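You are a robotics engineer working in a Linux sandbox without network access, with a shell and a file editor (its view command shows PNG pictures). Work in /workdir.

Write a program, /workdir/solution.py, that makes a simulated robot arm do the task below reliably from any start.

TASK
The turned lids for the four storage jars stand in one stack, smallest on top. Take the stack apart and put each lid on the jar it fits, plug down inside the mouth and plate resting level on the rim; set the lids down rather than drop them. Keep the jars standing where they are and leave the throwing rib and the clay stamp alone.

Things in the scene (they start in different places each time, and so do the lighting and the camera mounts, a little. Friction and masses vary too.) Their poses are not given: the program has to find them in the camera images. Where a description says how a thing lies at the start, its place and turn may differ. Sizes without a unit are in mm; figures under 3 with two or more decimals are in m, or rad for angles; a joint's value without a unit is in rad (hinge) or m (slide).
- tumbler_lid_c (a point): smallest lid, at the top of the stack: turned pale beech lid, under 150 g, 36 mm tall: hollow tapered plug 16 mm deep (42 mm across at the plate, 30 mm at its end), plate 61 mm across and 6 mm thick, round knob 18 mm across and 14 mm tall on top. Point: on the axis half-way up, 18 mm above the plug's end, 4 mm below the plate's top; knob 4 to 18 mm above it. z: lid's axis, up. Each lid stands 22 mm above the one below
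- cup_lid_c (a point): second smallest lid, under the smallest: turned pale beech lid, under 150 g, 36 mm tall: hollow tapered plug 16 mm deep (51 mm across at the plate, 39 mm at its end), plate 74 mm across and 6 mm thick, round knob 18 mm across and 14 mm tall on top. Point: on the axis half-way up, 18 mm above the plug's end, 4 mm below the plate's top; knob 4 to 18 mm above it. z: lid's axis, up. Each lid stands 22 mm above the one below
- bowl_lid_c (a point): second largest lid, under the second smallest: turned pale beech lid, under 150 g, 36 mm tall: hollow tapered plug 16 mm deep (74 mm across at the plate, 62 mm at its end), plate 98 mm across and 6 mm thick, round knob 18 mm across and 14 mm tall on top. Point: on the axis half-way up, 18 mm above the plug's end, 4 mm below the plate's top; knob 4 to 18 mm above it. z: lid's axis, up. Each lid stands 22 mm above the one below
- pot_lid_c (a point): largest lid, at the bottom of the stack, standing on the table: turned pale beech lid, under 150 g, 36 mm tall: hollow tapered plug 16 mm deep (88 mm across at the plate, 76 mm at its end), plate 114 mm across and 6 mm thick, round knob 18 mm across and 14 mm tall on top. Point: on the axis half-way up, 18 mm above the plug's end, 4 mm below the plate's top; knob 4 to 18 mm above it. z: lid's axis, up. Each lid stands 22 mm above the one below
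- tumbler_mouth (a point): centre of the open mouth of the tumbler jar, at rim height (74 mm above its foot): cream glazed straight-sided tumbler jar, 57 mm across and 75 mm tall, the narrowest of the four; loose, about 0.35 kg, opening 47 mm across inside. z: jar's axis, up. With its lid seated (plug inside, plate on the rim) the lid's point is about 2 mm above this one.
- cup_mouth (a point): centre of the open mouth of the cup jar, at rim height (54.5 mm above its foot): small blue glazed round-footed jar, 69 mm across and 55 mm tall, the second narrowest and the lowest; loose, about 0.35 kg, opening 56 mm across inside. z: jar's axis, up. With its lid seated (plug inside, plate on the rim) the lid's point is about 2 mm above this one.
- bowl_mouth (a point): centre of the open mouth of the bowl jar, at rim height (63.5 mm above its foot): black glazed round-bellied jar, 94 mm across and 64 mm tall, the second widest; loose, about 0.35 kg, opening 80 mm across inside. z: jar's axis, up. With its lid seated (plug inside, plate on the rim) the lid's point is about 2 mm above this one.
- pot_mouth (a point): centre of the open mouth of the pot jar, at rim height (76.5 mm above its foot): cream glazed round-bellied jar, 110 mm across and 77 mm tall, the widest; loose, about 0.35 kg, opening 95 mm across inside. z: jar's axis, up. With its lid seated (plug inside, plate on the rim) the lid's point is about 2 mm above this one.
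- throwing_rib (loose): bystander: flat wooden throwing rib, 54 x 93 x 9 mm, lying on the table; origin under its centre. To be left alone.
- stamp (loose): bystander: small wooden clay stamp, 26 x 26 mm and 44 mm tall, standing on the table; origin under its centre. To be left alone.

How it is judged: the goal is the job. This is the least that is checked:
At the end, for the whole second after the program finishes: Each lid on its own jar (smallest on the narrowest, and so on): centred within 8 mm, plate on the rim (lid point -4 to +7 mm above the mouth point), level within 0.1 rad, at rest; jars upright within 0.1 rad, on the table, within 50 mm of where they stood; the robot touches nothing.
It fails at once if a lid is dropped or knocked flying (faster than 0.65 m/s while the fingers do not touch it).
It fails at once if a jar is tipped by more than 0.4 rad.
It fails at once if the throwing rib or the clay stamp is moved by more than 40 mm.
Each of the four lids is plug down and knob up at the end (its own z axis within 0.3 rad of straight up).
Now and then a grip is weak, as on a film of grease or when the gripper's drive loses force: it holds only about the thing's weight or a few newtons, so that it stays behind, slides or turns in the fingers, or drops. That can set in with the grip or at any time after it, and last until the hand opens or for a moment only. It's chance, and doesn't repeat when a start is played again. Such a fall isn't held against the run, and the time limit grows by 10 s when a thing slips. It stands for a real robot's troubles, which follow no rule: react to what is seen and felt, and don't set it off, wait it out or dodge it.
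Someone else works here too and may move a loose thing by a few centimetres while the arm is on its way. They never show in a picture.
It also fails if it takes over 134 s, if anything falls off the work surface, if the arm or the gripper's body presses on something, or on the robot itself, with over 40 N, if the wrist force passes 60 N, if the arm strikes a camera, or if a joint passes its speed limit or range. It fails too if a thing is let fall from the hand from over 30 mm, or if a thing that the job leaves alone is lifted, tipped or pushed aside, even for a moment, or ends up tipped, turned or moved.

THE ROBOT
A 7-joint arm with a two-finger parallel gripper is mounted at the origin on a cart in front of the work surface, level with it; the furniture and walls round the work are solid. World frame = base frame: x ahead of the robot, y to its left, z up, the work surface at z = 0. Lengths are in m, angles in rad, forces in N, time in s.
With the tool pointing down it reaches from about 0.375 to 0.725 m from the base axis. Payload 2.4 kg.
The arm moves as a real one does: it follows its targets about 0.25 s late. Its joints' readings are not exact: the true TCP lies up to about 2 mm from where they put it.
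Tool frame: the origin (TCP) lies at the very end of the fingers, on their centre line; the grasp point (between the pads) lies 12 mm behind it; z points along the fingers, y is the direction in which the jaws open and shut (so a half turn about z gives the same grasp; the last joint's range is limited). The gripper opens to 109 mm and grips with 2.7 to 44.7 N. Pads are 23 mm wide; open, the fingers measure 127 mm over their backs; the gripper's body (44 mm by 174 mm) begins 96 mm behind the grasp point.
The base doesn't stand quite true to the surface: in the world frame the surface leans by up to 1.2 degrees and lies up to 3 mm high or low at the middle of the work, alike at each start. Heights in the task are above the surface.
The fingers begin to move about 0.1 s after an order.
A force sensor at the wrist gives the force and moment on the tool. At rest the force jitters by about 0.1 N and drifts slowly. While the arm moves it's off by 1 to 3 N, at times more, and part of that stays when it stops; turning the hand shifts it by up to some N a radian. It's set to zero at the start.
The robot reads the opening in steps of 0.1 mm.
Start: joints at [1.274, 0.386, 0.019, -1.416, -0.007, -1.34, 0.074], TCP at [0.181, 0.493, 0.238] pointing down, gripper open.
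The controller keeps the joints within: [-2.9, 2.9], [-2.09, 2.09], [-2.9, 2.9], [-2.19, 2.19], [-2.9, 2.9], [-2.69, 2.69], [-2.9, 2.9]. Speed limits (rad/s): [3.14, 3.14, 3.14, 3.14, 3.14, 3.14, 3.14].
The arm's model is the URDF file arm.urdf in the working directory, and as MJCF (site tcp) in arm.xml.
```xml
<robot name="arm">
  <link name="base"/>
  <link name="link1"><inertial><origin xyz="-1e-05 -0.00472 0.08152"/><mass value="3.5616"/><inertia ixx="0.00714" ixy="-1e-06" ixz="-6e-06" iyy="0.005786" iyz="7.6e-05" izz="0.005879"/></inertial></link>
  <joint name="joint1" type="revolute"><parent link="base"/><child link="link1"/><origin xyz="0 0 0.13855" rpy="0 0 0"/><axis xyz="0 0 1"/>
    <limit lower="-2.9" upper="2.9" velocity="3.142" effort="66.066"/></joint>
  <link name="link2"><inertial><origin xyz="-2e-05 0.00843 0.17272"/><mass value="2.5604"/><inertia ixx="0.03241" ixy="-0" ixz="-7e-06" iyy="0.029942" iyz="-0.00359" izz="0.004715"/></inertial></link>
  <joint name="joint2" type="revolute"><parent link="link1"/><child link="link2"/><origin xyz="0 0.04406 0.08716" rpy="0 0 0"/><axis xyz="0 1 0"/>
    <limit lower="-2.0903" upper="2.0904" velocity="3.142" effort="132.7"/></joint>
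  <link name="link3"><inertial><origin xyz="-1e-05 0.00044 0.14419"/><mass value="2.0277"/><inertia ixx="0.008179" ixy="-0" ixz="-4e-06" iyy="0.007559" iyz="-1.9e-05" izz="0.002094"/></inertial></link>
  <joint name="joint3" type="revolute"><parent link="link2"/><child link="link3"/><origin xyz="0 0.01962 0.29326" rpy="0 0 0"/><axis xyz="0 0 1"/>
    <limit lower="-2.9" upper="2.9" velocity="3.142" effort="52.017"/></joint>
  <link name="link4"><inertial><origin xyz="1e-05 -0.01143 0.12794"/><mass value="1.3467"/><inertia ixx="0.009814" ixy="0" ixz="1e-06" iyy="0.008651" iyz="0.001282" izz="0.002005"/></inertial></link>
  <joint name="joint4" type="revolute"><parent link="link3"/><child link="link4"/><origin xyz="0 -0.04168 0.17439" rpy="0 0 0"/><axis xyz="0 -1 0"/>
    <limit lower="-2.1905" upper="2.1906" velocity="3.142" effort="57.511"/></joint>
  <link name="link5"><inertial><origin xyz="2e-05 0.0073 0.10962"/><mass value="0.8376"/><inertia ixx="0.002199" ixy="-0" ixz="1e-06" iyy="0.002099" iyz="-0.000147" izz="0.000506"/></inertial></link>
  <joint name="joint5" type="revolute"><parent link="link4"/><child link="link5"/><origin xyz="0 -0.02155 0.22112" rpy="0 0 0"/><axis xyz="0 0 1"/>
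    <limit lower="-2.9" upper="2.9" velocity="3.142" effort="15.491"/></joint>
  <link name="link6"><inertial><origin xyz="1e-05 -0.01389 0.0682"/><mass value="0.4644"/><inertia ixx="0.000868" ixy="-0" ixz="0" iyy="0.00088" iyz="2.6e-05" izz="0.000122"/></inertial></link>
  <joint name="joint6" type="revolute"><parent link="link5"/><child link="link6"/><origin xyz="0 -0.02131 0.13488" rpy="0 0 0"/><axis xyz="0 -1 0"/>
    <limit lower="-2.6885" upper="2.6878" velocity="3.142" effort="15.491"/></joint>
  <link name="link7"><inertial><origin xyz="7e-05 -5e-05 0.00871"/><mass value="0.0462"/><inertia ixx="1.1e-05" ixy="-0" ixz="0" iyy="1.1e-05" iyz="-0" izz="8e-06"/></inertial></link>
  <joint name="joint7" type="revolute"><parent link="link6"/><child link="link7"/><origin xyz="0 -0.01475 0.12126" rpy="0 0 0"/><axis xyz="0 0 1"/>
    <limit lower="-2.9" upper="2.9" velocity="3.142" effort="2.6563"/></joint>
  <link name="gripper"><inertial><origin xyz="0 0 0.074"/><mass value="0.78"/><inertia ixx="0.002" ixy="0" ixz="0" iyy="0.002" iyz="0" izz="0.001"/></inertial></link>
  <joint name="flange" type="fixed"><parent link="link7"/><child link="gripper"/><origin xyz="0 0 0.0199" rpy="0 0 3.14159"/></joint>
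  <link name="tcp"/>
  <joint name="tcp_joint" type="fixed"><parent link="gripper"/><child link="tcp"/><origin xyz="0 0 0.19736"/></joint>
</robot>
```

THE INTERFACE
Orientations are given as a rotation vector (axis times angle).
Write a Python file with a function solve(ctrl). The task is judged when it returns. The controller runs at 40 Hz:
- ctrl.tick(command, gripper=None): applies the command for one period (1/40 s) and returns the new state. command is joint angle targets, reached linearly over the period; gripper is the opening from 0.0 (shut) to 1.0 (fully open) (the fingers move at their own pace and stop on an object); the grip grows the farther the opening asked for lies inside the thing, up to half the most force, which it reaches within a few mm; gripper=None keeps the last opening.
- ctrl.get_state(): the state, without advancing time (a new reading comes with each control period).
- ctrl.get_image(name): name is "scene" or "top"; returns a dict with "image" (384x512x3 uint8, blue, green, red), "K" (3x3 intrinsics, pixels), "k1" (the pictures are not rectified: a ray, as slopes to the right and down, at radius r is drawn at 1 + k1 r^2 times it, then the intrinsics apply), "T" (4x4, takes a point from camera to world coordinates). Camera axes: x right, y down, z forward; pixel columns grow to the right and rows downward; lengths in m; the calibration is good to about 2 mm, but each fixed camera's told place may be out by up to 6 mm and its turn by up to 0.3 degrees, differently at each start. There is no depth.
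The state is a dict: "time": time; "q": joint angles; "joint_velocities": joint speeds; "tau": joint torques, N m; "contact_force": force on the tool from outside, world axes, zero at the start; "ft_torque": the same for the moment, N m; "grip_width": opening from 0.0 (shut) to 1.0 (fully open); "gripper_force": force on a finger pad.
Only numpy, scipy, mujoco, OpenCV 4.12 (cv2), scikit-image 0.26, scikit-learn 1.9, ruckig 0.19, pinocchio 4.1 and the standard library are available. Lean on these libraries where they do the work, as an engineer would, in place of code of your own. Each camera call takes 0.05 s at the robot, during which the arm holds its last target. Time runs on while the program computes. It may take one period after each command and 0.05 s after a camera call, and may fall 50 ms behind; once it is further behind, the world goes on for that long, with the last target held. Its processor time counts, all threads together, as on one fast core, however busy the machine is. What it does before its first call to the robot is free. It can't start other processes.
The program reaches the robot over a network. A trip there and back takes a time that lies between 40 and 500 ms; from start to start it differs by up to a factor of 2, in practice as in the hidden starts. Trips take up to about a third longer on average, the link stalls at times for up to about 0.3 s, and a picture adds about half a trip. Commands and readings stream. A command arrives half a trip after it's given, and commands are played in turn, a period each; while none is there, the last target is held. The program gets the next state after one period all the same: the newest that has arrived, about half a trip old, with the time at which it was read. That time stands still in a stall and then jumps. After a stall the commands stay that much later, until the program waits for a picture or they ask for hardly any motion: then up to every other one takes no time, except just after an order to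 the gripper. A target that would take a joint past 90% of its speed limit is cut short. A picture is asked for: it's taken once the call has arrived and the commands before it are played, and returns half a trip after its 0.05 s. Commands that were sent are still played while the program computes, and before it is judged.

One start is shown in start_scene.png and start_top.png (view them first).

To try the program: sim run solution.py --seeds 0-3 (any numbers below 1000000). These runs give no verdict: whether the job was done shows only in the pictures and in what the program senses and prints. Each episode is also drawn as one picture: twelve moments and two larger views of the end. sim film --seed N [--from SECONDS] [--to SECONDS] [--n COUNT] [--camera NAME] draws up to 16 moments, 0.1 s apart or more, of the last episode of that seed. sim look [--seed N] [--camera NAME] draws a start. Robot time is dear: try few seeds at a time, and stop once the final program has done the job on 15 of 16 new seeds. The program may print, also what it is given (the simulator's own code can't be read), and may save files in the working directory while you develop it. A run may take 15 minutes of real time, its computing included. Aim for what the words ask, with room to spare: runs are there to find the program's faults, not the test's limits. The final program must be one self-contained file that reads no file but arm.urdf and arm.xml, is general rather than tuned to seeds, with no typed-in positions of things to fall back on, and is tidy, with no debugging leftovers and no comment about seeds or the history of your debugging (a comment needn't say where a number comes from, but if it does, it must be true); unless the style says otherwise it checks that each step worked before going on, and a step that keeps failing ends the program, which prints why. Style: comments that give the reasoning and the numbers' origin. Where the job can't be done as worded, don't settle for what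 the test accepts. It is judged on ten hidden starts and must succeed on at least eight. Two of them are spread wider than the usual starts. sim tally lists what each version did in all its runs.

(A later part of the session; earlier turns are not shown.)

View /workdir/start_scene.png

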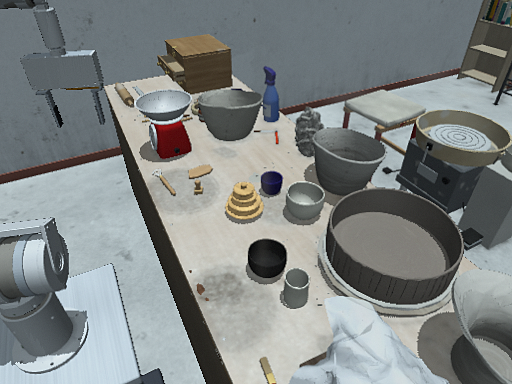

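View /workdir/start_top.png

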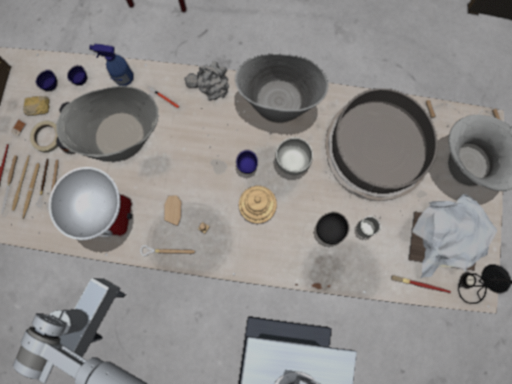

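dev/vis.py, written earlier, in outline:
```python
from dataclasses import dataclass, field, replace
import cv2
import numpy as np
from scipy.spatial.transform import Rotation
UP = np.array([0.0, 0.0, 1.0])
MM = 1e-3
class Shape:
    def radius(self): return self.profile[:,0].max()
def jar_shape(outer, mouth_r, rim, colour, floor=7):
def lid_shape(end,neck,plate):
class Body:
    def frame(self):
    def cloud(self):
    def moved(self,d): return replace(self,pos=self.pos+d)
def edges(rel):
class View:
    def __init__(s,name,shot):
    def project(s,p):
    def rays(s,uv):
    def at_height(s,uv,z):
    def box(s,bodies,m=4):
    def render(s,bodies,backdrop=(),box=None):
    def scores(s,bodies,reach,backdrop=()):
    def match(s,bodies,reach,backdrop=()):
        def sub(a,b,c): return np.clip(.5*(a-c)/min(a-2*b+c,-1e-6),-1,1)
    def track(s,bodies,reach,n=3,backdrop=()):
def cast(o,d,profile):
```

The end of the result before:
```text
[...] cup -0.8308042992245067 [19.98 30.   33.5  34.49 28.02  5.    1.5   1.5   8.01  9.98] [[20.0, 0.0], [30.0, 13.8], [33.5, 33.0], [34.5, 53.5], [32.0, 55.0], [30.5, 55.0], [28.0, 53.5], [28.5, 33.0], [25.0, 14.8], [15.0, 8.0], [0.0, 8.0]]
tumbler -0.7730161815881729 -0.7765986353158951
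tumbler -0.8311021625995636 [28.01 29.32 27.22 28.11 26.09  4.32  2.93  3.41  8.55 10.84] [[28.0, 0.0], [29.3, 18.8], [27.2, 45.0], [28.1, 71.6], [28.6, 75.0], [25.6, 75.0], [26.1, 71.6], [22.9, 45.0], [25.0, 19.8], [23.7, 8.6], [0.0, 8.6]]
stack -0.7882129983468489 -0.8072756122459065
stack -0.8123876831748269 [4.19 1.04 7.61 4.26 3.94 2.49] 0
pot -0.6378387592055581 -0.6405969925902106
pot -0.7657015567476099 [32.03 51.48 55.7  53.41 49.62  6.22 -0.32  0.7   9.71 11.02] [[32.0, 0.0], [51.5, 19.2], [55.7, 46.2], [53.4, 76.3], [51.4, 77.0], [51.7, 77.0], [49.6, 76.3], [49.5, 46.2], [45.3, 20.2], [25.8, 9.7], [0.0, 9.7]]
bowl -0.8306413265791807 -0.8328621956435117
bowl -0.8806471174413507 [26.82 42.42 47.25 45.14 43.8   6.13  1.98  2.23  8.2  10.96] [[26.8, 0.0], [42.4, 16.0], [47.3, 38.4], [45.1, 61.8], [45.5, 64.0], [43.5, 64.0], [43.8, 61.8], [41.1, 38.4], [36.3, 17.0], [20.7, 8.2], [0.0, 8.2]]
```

```bash
cd /workdir; cat > dev/rect.py <<'E'
import sys,pickle; sys.path.insert(0,"dev")
from vis import *
d=pickle.load(open("data/s3.pkl","rb")); V={n:View(n,d[n][0]) for n in d}
out=[]
for z in (0.0,0.11,0.17):
    X,Y=np.meshgrid(np.arange(1.1,.2,-.002),np.arange(.8,-.6,-.002),indexing="ij")
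    P=np.dstack([X,Y,np.full_like(X,z)]); row=[]
    for v in V.values():
        uv=v.project(P).astype(np.float32); im=cv2.remap(v.image,uv[...,0],uv[...,1],cv2.INTER_CUBIC)
        for k in range(0,700,50): cv2.line(im,(k,0),(k,450),(0,255,0) if k!=400 else (0,0,255),1)
        for k in range(0,450,50): cv2.line(im,(0,k),(700,k),(0,255,0) if k!=300 else (0,0,255),1)
        for r in (.375,.725): cv2.circle(im,(400,550),int(r*500),(255,0,0),1)
        row.append(im)
    out.append(np.hstack(row))
cv2.imwrite("dev/b.png",np.vstack(out))
E
python3 dev/rect.py
cat > dev/exp.py <<'E'
import numpy as np, mujoco, pickle
from scipy.spatial.transform import Rotation
def solve(ctrl):
    m=mujoco.MjModel.from_xml_path("arm.xml"); d=mujoco.MjData(m)
    def fk(q):
        d.qpos[:]=q; mujoco.mj_kinematics(m,d); mujoco.mj_comPos(m,d); return d.site_xpos[0].copy(),d.site_xmat[0].reshape(3,3).copy()
    def ik(q,p,R):
        q=q.copy(); J=np.zeros((6,7)); free=[0,1,3,4,5,6]
        for _ in range(3):
            a,B=fk(q); mujoco.mj_jacSite(m,d,J[:3],J[3:],0)
            q[free]+=np.linalg.solve(J[:,free],np.r_[p-a,Rotation.from_matrix(R@B.T).as_rotvec()])
        return q
    S=dict(q=ctrl.get_state()["q"].copy()); S["p"],R0=fk(S["q"]); print(R0); log=[]; shots=[]
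    S["yaw"]=np.arctan2(R0[1,0],R0[0,0])
    def RR(y): return np.array([[np.cos(y),np.sin(y),0],[np.sin(y),-np.cos(y),0],[0,0,-1]])
    def tick(g=None):
        S["q"]=ik(S["q"],S["p"],RR(S["yaw"])); s=ctrl.tick(S["q"],g)
        log.append(np.r_[s["time"],S["p"],fk(s["q"])[0],s["contact_force"],s["grip_width"],s["gripper_force"],s["ft_torque"]]); return s
    def move(p,T,yaw=None,g=None):
        a=S["p"].copy(); y0=S["yaw"]; y1=y0 if yaw is None else yaw
        for t in np.linspace(0,1,int(T*40)+1)[1:]:
            s=t**3*(10-15*t+6*t*t); S["p"]=a+(np.array(p)-a)*s; S["yaw"]=y0+(y1-y0)*s; tick(g)
    def wait(T,g=None):
        for _ in range(int(T*40)): s=tick(g)
        return s
    def look(): shots.append(({n:ctrl.get_image(n) for n in("top","scene")},ctrl.get_state()))
    y0=S["yaw"]-1.2; print(y0)
    move((.27,.15,.25),1.5,y0,.33); wait(.7); look()
    move((.470,-.052,.13),1.5); wait(1); look()
    move((.470,-.052,.097),.8); s=wait(.6); f0=s["contact_force"][2]
    while S["p"][2]>.075:
        S["p"]=S["p"]-(0,0,.01/40); s=tick()
        if s["contact_force"][2]-f0>2: break
    z=fk(s["q"])[0][2]; S["p"][2]=z+.001; wait(.8); wait(1,0.); look()
    move((.470,-.052,.15),1); wait(.7); look()
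    move((.470,-.052,.15),1.2,y0-1.4); wait(.7); look()
    move((.582,.183,.125),1.5,y0+.3); wait(.7); look()
    pickle.dump((np.array(log),shots),open("/workdir/data/exp.pkl","wb"))
E
sim run dev/exp.py --seeds 3
python3 - <<'E'
import pickle,numpy as np,cv2
L,S=pickle.load(open("/workdir/data/exp.pkl","rb"))
np.set_printoptions(suppress=True,linewidth=200,precision=2)
for r in L[::4]: print("%.2f"%r[0],(r[1:4]*1e3).round(1),((r[4:7]-r[1:4])*1e3).round(2),r[7:10],round(r[10]*109,1),round(r[11],1))
cv2.imwrite("/workdir/dev/a.png",np.vstack([np.hstack([s[0][n]["image"] for s in S[k:k+3]]) for k in (0,3) for n in("top","scene")]))
E
```

View /workdir/dev/b.png

View /workdir/dev/a.png

```text
seed 3: ran (18.02 s)
  peaks (forces smoothed over 0.04 s; joint_speed as a share of its limit): {'wrist_N': 9.66, 'joint_speed': 0.62}
  printed:
    [[ 3.45818661e-01  9.38293376e-01 -3.87213493e-03]
     [ 9.38300371e-01 -3.45821360e-01 -2.92083452e-05]
     [-1.36647296e-03 -3.62312485e-03 -9.99992503e-01]]
    0.017684844744299433
seed 3 drawn, picture: /workdir/pics/film_13_3.png
1 run
0.00 [179.9 492.9 238.2] [-0.    0.02 -0.  ] [0. 0. 0.] 109.0 0.0
0.10 [180.3 491.2 238.3] [-0.47  1.7  -0.02] [-0.12 -0.08 -0.08] 109.0 0.0
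0.20 [182.3 483.8 238.6] [-2.17  9.01  0.01] [ 0.01 -0.13  0.51] 103.0 0.0
0.30 [186.3 468.4 239.1] [-5.78 24.66  0.23] [-0.48  0.44 -0.42] 89.5 0.0
0.40 [192.7 444.3 239.9] [-11.38  44.29  -0.76] [-0.42  0.86 -0.44] 74.9 0.0
0.50 [201.1 412.3 241. ] [-17.7   65.75  -1.78] [-1.47 -1.09  0.49] 60.2 0.0
0.60 [211.1 374.1 242.3] [-24.01  87.34  -2.31] [-0.7   2.33  1.3 ] 45.5 0.0
0.70 [222.1 332.2 243.8] [-27.77 104.97  -2.42] [0.37 1.94 0.29] 37.2 0.0
0.80 [233.3 289.5 245.2] [-29.53 116.51  -2.24] [-1.07  1.86 -3.08] 36.1 0.0
0.90 [244.  249.1 246.6] [-29.1  120.54  -1.83] [ 0.85  3.2  -1.65] 36.0 0.0
1.00 [253.3 213.7 247.8] [-26.17 116.14  -1.34] [-0.4   1.59 -0.98] 36.0 0.0
1.10 [260.7 185.5 248.8] [-20.44 102.65  -0.87] [ 1.38  0.61 -2.11] 36.0 0.0
1.20 [265.9 165.7 249.5] [-16.53  83.92  -0.5 ] [ 0.03 -0.43 -1.  ] 36.0 0.0
1.30 [268.8 154.5 249.8] [-11.55  62.38  -0.09] [ 0.08 -2.02 -0.23] 36.0 0.0
1.40 [269.9 150.4 250. ] [-7.03 40.43  0.3 ] [ 0.4  -1.56 -0.48] 36.0 0.0
1.50 [270. 150. 250.] [-3.5  22.18  0.63] [-0.84 -0.56 -1.88] 36.0 0.0
1.60 [270. 150. 250.] [-1.47 10.6   0.81] [-0.61 -1.51  1.73] 36.0 0.0
1.70 [270. 150. 250.] [-0.53  4.68  0.63] [ 0.45 -0.43  0.89] 36.0 0.0
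1.80 [270. 150. 250.] [-0.23  2.15  0.38] [ 0.11 -0.57 -0.23] 36.0 0.0
1.90 [270. 150. 250.] [-0.14  1.    0.2 ] [-0.02 -0.72 -0.55] 36.0 0.0
1.99 [270. 150. 250.] [-0.09  0.52  0.1 ] [ 0.01 -0.16 -0.17] 36.0 0.0
2.10 [270. 150. 250.] [0.11 0.36 0.04] [-0.35 -0.43 -0.17] 36.0 0.0
2.47 [270. 150. 250.] [0.35 0.27 0.01] [-0.23 -0.36 -0.17] 36.0 0.0
2.57 [271.  149.  249.4] [-0.78  1.2   0.62] [-0.12 -0.26 -0.35] 36.0 0.0
2.67 [275.3 144.6 246.8] [-5.12  5.37  3.14] [-0.02 -0.01 -0.82] 36.0 0.0
2.77 [284.3 135.6 241.4] [-13.65  13.49   8.34] [-0.22 -0.5  -0.37] 36.0 0.0
2.87 [298.3 121.4 233. ] [-25.56  25.6   15.6 ] [ 0.14 -0.53 -0.3 ] 36.0 0.0
2.97 [317.  102.5 221.8] [-39.3   40.87  23.15] [-0.69  0.58 -1.06] 36.0 0.0
3.07 [339.3  80.  208.4] [-50.24  53.91  30.54] [-1.61 -1.43  0.97] 36.0 0.0
3.17 [363.8  55.3 193.7] [-61.04  64.59  36.75] [-1.27  1.   -0.57] 36.0 0.0
3.27 [388.6  30.2 178.8] [-67.14  72.34  40.29] [ 0.03  0.1  -0.6 ] 36.0 0.0
3.37 [412.2   6.4 164.7] [-69.85  75.42  41.43] [-1.66 -1.5  -1.2 ] 36.0 0.0
3.47 [432.8 -14.5 152.3] [-67.06  73.99  40.37] [-1.18 -0.33 -0.11] 36.0 0.0
3.57 [449.3 -31.1 142.4] [-59.78  67.58  36.64] [-2.53  0.63  1.36] 36.0 0.0
3.67 [460.8 -42.7 135.5] [-49.47  55.43  30.53] [ 0.93 -0.5   1.05] 36.0 0.0
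3.77 [467.4 -49.3 131.6] [-37.54  40.92  22.9 ] [ 0.94 -0.43  1.83] 36.0 0.0
3.87 [469.8 -51.8 130.1] [-24.95  28.8   14.81] [-0.09  0.44 -0.73] 36.0 0.0
3.97 [470. -52. 130.] [-14.64  17.     8.13] [ 0.1  -1.16  0.69] 36.0 0.0
4.07 [470. -52. 130.] [-7.72  9.05  4.15] [ 0.7  -1.36 -0.12] 36.0 0.0
4.17 [470. -52. 130.] [-3.87  4.7   2.07] [ 0.41 -0.32 -0.48] 36.0 0.0
4.27 [470. -52. 130.] [-1.88  2.58  1.05] [ 0.71 -0.25 -0.28] 36.0 0.0
4.37 [470. -52. 130.] [-0.87  1.5   0.56] [-0.12 -0.71 -0.04] 36.0 0.0
4.47 [470. -52. 130.] [-0.4   0.91  0.29] [-0.14 -0.2   0.09] 36.0 0.0
4.57 [470. -52. 130.] [-0.2   0.58  0.15] [-0.25 -0.15  0.13] 36.0 0.0
4.67 [470. -52. 130.] [-0.07  0.38  0.09] [-0.12 -0.24 -0.03] 36.0 0.0
4.77 [470. -52. 130.] [-0.03  0.21  0.05] [-0.28 -0.26 -0.14] 36.0 0.0
4.87 [470. -52. 130.] [-0.02  0.12  0.03] [-0.36 -0.04 -0.05] 36.0 0.0
5.22 [470. -52. 130.] [-0.01  0.01  0.01] [-0.3  -0.23 -0.1 ] 36.0 0.0
5.33 [470. -52. 129.] [0.01 0.01 0.98] [-0.11 -0.19 -0.13] 36.0 0.0
5.42 [470.  -52.  125.4] [ 0.06 -0.01  4.55] [-0.31 -0.09  0.01] 36.0 0.0
5.53 [470.  -52.  119.2] [ 0.64 -0.02 10.4 ] [-0.18 -0.27 -0.22] 36.0 0.0
5.62 [470.  -52.  111.6] [ 1.75 -0.1  16.38] [ 0.23 -0.47  0.34] 36.0 0.0
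5.72 [470.  -52.  104.4] [ 1.28 -0.08 19.08] [-0.59 -0.32  1.39] 36.0 0.0
5.83 [470.  -52.   99.4] [ 0.79 -0.08 18.05] [ 0.37 -0.49 -0.22] 36.0 0.0
5.92 [470.  -52.   97.2] [ 0.45 -0.08 13.76] [-1.1   0.62 -0.25] 36.0 0.0
6.03 [470. -52.  97.] [ 0.2  -0.08  8.33] [-0.62 -0.69 -0.41] 36.0 0.0
6.12 [470. -52.  97.] [ 0.07 -0.07  4.4 ] [ 0.1  -1.11 -0.47] 36.0 0.0
6.22 [470. -52.  97.] [ 0.05 -0.09  2.21] [-0.54 -0.39 -0.29] 36.0 0.0
6.33 [470. -52.  97.] [ 0.07 -0.1   1.1 ] [-0.2  -0.35 -0.04] 36.0 0.0
6.42 [470. -52.  97.] [ 0.06 -0.1   0.57] [ 0.07 -0.45 -0.18] 36.0 0.0
6.53 [470. -52.  97.] [ 0.05 -0.08  0.29] [-0.25 -0.37 -0.03] 36.0 0.0
6.62 [470.  -52.   96.8] [ 0.04 -0.1   0.41] [-0.08 -0.23 -0.01] 36.0 0.0
6.72 [470.  -52.   95.8] [ 0.01 -0.09  1.31] [ 0.1  -0.24  0.03] 36.0 0.0
6.83 [470.  -52.   94.8] [ 0.03 -0.08  2.1 ] [-0.16 -0.36 -0.14] 36.0 0.0
6.92 [470.  -52.   93.8] [ 0.02 -0.07  2.52] [ 0.08 -0.33  0.05] 36.0 0.0
7.03 [470.  -52.   92.8] [ 0.01 -0.06  2.74] [ 0.09 -0.71 -0.21] 36.0 0.0
7.12 [470.  -52.   91.8] [-0.01 -0.11  2.86] [ 0.18 -0.38 -0.58] 36.0 0.0
7.22 [470.  -52.   90.8] [-0.01 -0.07  2.89] [ 0.35 -0.25 -0.16] 36.0 0.0
7.32 [470.  -52.   89.8] [-0.   -0.1   3.03] [-0.27 -0.49 -0.16] 36.0 0.0
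7.42 [470.  -52.   88.8] [-0.01 -0.1   2.94] [-0.07 -0.16 -0.09] 36.0 0.0
7.53 [470.  -52.   87.8] [-0.04 -0.11  3.14] [ 0.25 -0.56 -0.43] 36.0 0.0
7.62 [470.  -52.   86.8] [-0.   -0.1   3.43] [ 0.19 -0.42 -0.24] 36.0 0.0
7.72 [470.  -52.   85.8] [-0.   -0.1   3.61] [-0.06 -0.75  0.01] 36.0 0.0
7.83 [470.  -52.   84.7] [ 0.   -0.11  3.71] [-0.21 -0.78  0.12] 36.0 0.0
7.92 [470.  -52.   83.7] [ 0.02 -0.13  3.76] [-0.3  -0.66  0.42] 36.0 0.1
8.03 [470.  -52.   82.7] [ 0.39 -0.26  4.11] [-0.29 -0.51  3.29] 36.0 1.5
8.12 [470.  -52.   87.9] [ 0.43 -0.33 -1.44] [-0.09 -0.62  7.1 ] 36.0 3.5
8.22 [470.  -52.   87.9] [ 0.42 -0.39 -1.72] [-0.37 -0.25  9.82] 36.0 5.0
8.32 [470.  -52.   87.9] [ 0.42 -0.4  -1.7 ] [-0.33 -0.28  9.35] 36.0 4.8
8.43 [470.  -52.   87.9] [ 0.42 -0.38 -1.71] [ 0.08 -0.48  9.54] 36.0 4.8
8.53 [470.  -52.   87.9] [ 0.23 -0.38 -1.63] [ 0.59 -0.39  8.37] 36.0 4.3
8.62 [470.  -52.   87.9] [ 0.14 -0.37 -1.56] [ 0.67 -0.24  7.65] 36.0 3.9
8.72 [470.  -52.   87.9] [ 0.06 -0.38 -1.54] [ 0.78 -0.29  7.37] 36.0 3.8
8.82 [470.  -52.   87.9] [ 0.05 -0.37 -1.52] [ 0.47 -0.29  7.14] 36.0 3.7
8.93 [470.  -52.   87.9] [ 0.04 -0.38 -1.5 ] [ 0.72 -0.43  7.09] 36.0 3.7
9.03 [470.  -52.   87.9] [-0.01  0.03 -1.51] [1.26 1.78 7.44] 34.4 3.9
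9.12 [470.  -52.   87.9] [-0.04  3.49 -1.51] [0.38 4.12 7.9 ] 22.5 4.3
9.22 [470.  -52.   87.9] [-0.27  0.55 -1.46] [0.31 1.38 6.62] 17.3 23.1
9.32 [470.  -52.   87.9] [-0.25  0.63 -1.42] [-0.24 -0.53  6.54] 17.3 22.6
9.43 [470.  -52.   87.9] [-0.26  0.68 -1.43] [-0.19 -0.02  6.61] 17.3 22.7
9.53 [470.  -52.   87.9] [-0.26  0.67 -1.43] [-0.03 -0.26  6.43] 17.3 22.7
9.62 [470.  -52.   87.9] [-0.27  0.65 -1.42] [0.1  0.09 6.46] 17.3 22.7
9.72 [470.  -52.   87.9] [-0.27  0.64 -1.43] [ 0.04 -0.05  6.6 ] 17.3 22.7
9.82 [470.  -52.   87.9] [-0.27  0.64 -1.44] [-0.06 -0.05  6.45] 17.3 22.7
10.20 [470.  -52.   88.4] [-0.27  0.65 -1.96] [-0.12 -0.23  6.6 ] 17.3 22.7
10.30 [470.  -52.   91.5] [-0.27  0.63 -5.02] [-0.07 -0.18  6.56] 17.3 22.7
10.40 [470. -52.  98.] [ -0.43   0.67 -11.44] [ 0.52 -0.07  4.28] 17.3 22.7
10.50 [470.  -52.  107.6] [ -1.9    0.59 -19.98] [-1.13 -0.28 -0.22] 17.3 22.5
10.60 [470.  -52.  118.9] [ -2.12   0.17 -26.93] [-0.13 -0.69 -1.04] 17.3 22.5
10.70 [470.  -52.  130.3] [ -1.2    0.13 -30.51] [ 0.41 -0.36 -1.23] 17.3 22.5
10.80 [470.  -52.  139.9] [ -0.51   0.18 -30.43] [-0.72  0.19 -0.95] 17.3 22.5
10.90 [470.  -52.  146.4] [ -0.06   0.11 -26.5 ] [-0.68 -0.96 -1.07] 17.3 22.5
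11.00 [470.  -52.  149.5] [  0.18   0.05 -19.65] [ 1.11 -0.7  -0.96] 17.3 22.5
11.08 [470. -52. 150.] [  0.23  -0.02 -13.2 ] [-0.12  0.39 -1.64] 17.3 22.5
11.20 [470. -52. 150.] [ 0.17 -0.05 -6.44] [ 0.19  0.5  -0.32] 17.3 22.5
11.30 [470. -52. 150.] [ 0.05 -0.07 -3.25] [-0.24 -0.6  -1.27] 17.3 22.5
11.40 [470. -52. 150.] [-0.04 -0.07 -1.64] [ 0.06 -0.23 -1.11] 17.3 22.5
11.50 [470. -52. 150.] [-0.09 -0.06 -0.84] [-0.19 -0.26 -0.92] 17.3 22.5
11.60 [470. -52. 150.] [-0.07 -0.07 -0.44] [-0.09 -0.61 -0.93] 17.3 22.5
11.70 [470. -52. 150.] [-0.07 -0.06 -0.22] [-0.07 -0.49 -0.71] 17.3 22.5
11.80 [470. -52. 150.] [-0.06 -0.06 -0.12] [-0.24 -0.31 -0.9 ] 17.3 22.5
12.17 [470. -52. 150.] [-0.02 -0.07 -0.01] [ 0.02 -0.61 -0.91] 17.3 22.5
12.27 [470. -52. 150.] [-0.01 -0.07  0.02] [-0.34 -0.39 -0.76] 17.3 22.5
12.37 [470. -52. 150.] [-0.02 -0.06  0.01] [-0.17 -0.4  -0.86] 17.3 22.5
12.47 [470. -52. 150.] [-0.03 -0.07  0.  ] [-0.34 -0.54 -1.08] 17.3 22.5
12.57 [470. -52. 150.] [-0.01 -0.06  0.01] [ 0.28 -0.9  -0.5 ] 17.3 22.5
12.67 [470. -52. 150.] [-0.02 -0.07 -0.  ] [ 0.15  0.26 -0.05] 17.3 22.5
12.77 [470. -52. 150.] [-0.03 -0.09  0.  ] [ 0.13 -1.03 -1.36] 17.3 22.5
12.87 [470. -52. 150.] [-0.01 -0.06  0.  ] [-0.32 -0.64 -1.22] 17.3 22.5
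12.97 [470. -52. 150.] [-0.02 -0.08  0.  ] [ 2.12 -0.05 -0.12] 17.3 22.5
13.07 [470. -52. 150.] [-0.02 -0.07 -0.  ] [ 0.01 -1.09 -0.32] 17.3 22.5
13.17 [470. -52. 150.] [-0.02 -0.05 -0.  ] [-0.25 -0.49 -1.08] 17.3 22.5
13.27 [470. -52. 150.] [-0.02 -0.08 -0.01] [-1.41 -1.61 -1.65] 17.3 22.5
13.37 [470. -52. 150.] [-0.02 -0.06 -0.01] [-0.09 -1.42  0.83] 17.3 22.5
13.47 [470. -52. 150.] [-0.02 -0.08  0.  ] [ 0.28 -0.71 -0.6 ] 17.3 22.5
13.57 [470. -52. 150.] [-0.02 -0.05 -0.  ] [-1.04 -0.7  -1.53] 17.3 22.5
13.67 [470. -52. 150.] [-0.02 -0.07 -0.01] [-0.4  -0.71 -0.75] 17.3 22.5
13.77 [470. -52. 150.] [-0.02 -0.05 -0.  ] [-0.76 -1.05 -0.48] 17.3 22.5
13.87 [470. -52. 150.] [-0.01 -0.05  0.01] [-0.55 -0.75 -0.78] 17.3 22.5
13.97 [470. -52. 150.] [-0.03 -0.07 -0.01] [-0.41 -0.64 -0.78] 17.3 22.5
14.34 [470.3 -51.4 149.9] [-0.32 -0.69  0.06] [-0.35 -0.4  -0.76] 17.3 22.5
14.44 [472.2 -47.5 149.5] [-2.18 -4.61  0.47] [-0.37 -0.44 -0.73] 17.3 22.5
14.54 [476.5 -38.4 148.6] [ -6.25 -13.68   1.62] [-0.62 -0.86 -0.79] 17.3 22.5
14.64 [483.6 -23.4 147. ] [-12.12 -26.57   3.91] [-0.68 -1.55 -0.57] 17.3 22.5
14.74 [493.5  -2.7 144.8] [-19.48 -41.29   5.93] [-1.6   0.66  0.07] 17.3 22.5
14.84 [505.6  22.6 142.1] [-27.13 -56.2    7.54] [-1.98 -3.29 -0.32] 17.3 22.5
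14.94 [519.   50.9 139.1] [-32.87 -69.13   9.  ] [-2.18 -1.37 -0.08] 17.3 22.5
15.04 [533.   80.1 135.9] [-36.76 -78.37  10.07] [-2.13 -2.57 -1.02] 17.3 22.5
15.14 [546.4 108.4 132.9] [-38.27 -82.78  10.65] [0.62 0.8  1.7 ] 17.3 22.5
15.24 [558.5 133.7 130.2] [-37.19 -81.72  10.63] [-3.11 -1.77 -0.75] 17.3 22.5
15.34 [568.4 154.4 128. ] [-32.8  -74.94  10.01] [-0.79  0.76 -2.13] 17.3 22.5
15.44 [575.5 169.4 126.4] [-27.42 -63.56   8.87] [-1.28 -1.15  0.26] 17.3 22.5
15.54 [579.8 178.5 125.5] [-20.95 -48.86   7.28] [ 2.06 -0.44 -0.77] 17.3 22.5
15.64 [581.7 182.4 125.1] [-14.42 -32.1    5.51] [2.49 0.19 0.72] 17.3 22.5
15.74 [582. 183. 125.] [ -8.99 -16.32   3.91] [ 1.3   0.03 -0.86] 17.3 22.5
15.84 [582. 183. 125.] [-5.02 -7.14  2.84] [-0.36 -0.13 -1.42] 17.3 22.5
15.93 [582. 183. 125.] [-2.96 -2.33  2.28] [ 0.16 -0.59 -0.47] 17.3 22.5
16.03 [582. 183. 125.] [-1.6  -0.33  1.59] [-0.61 -0.87 -1.21] 17.3 22.5
16.13 [582. 183. 125.] [-0.7  -0.3   0.97] [-0.13 -0.33 -0.76] 17.3 22.5
16.23 [582. 183. 125.] [ 0.27 -2.03  0.54] [ 0.84 -0.64  0.32] 17.3 22.5
16.34 [582. 183. 125.] [ 0.5  -2.06  0.31] [ 0.04 -0.25 -0.81] 17.3 22.5
16.44 [582. 183. 125.] [ 0.41 -1.52  0.17] [-0.2  -0.06 -0.56] 17.3 22.5
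```

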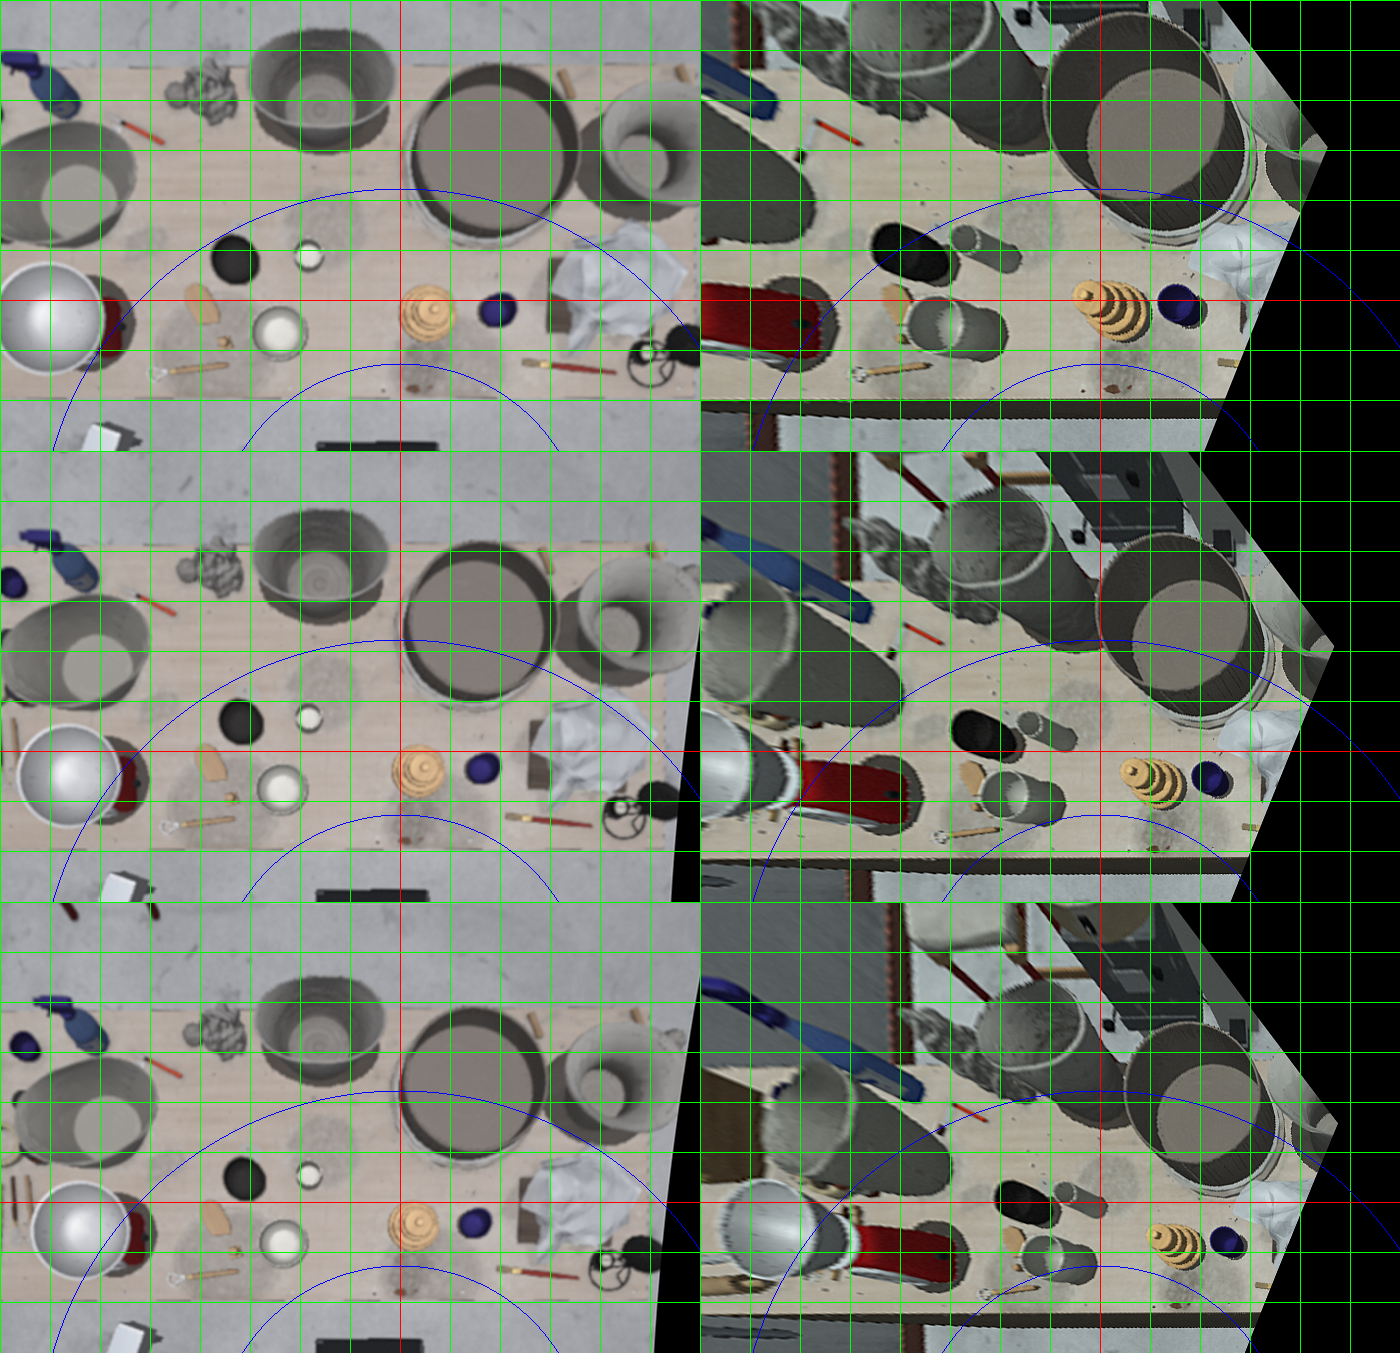

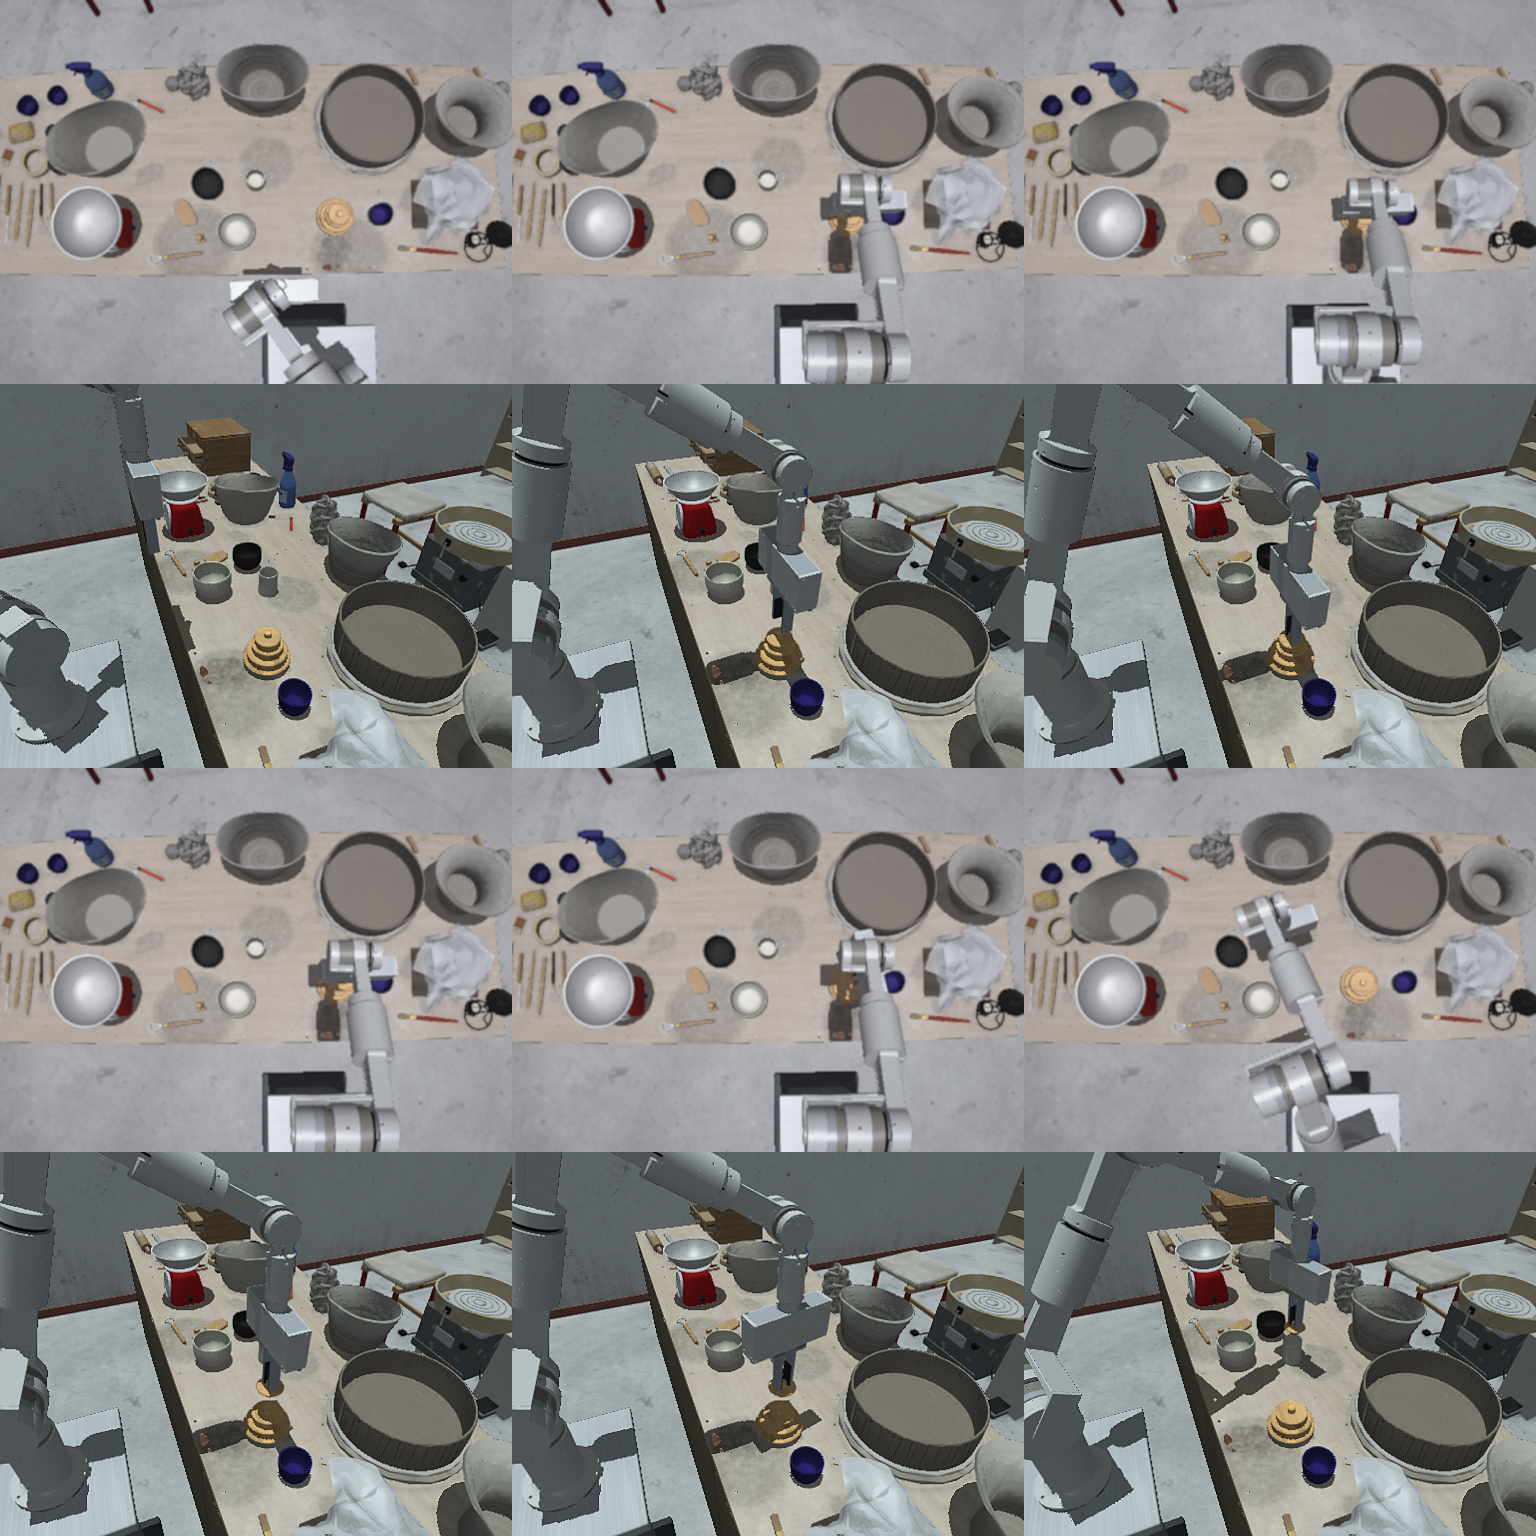

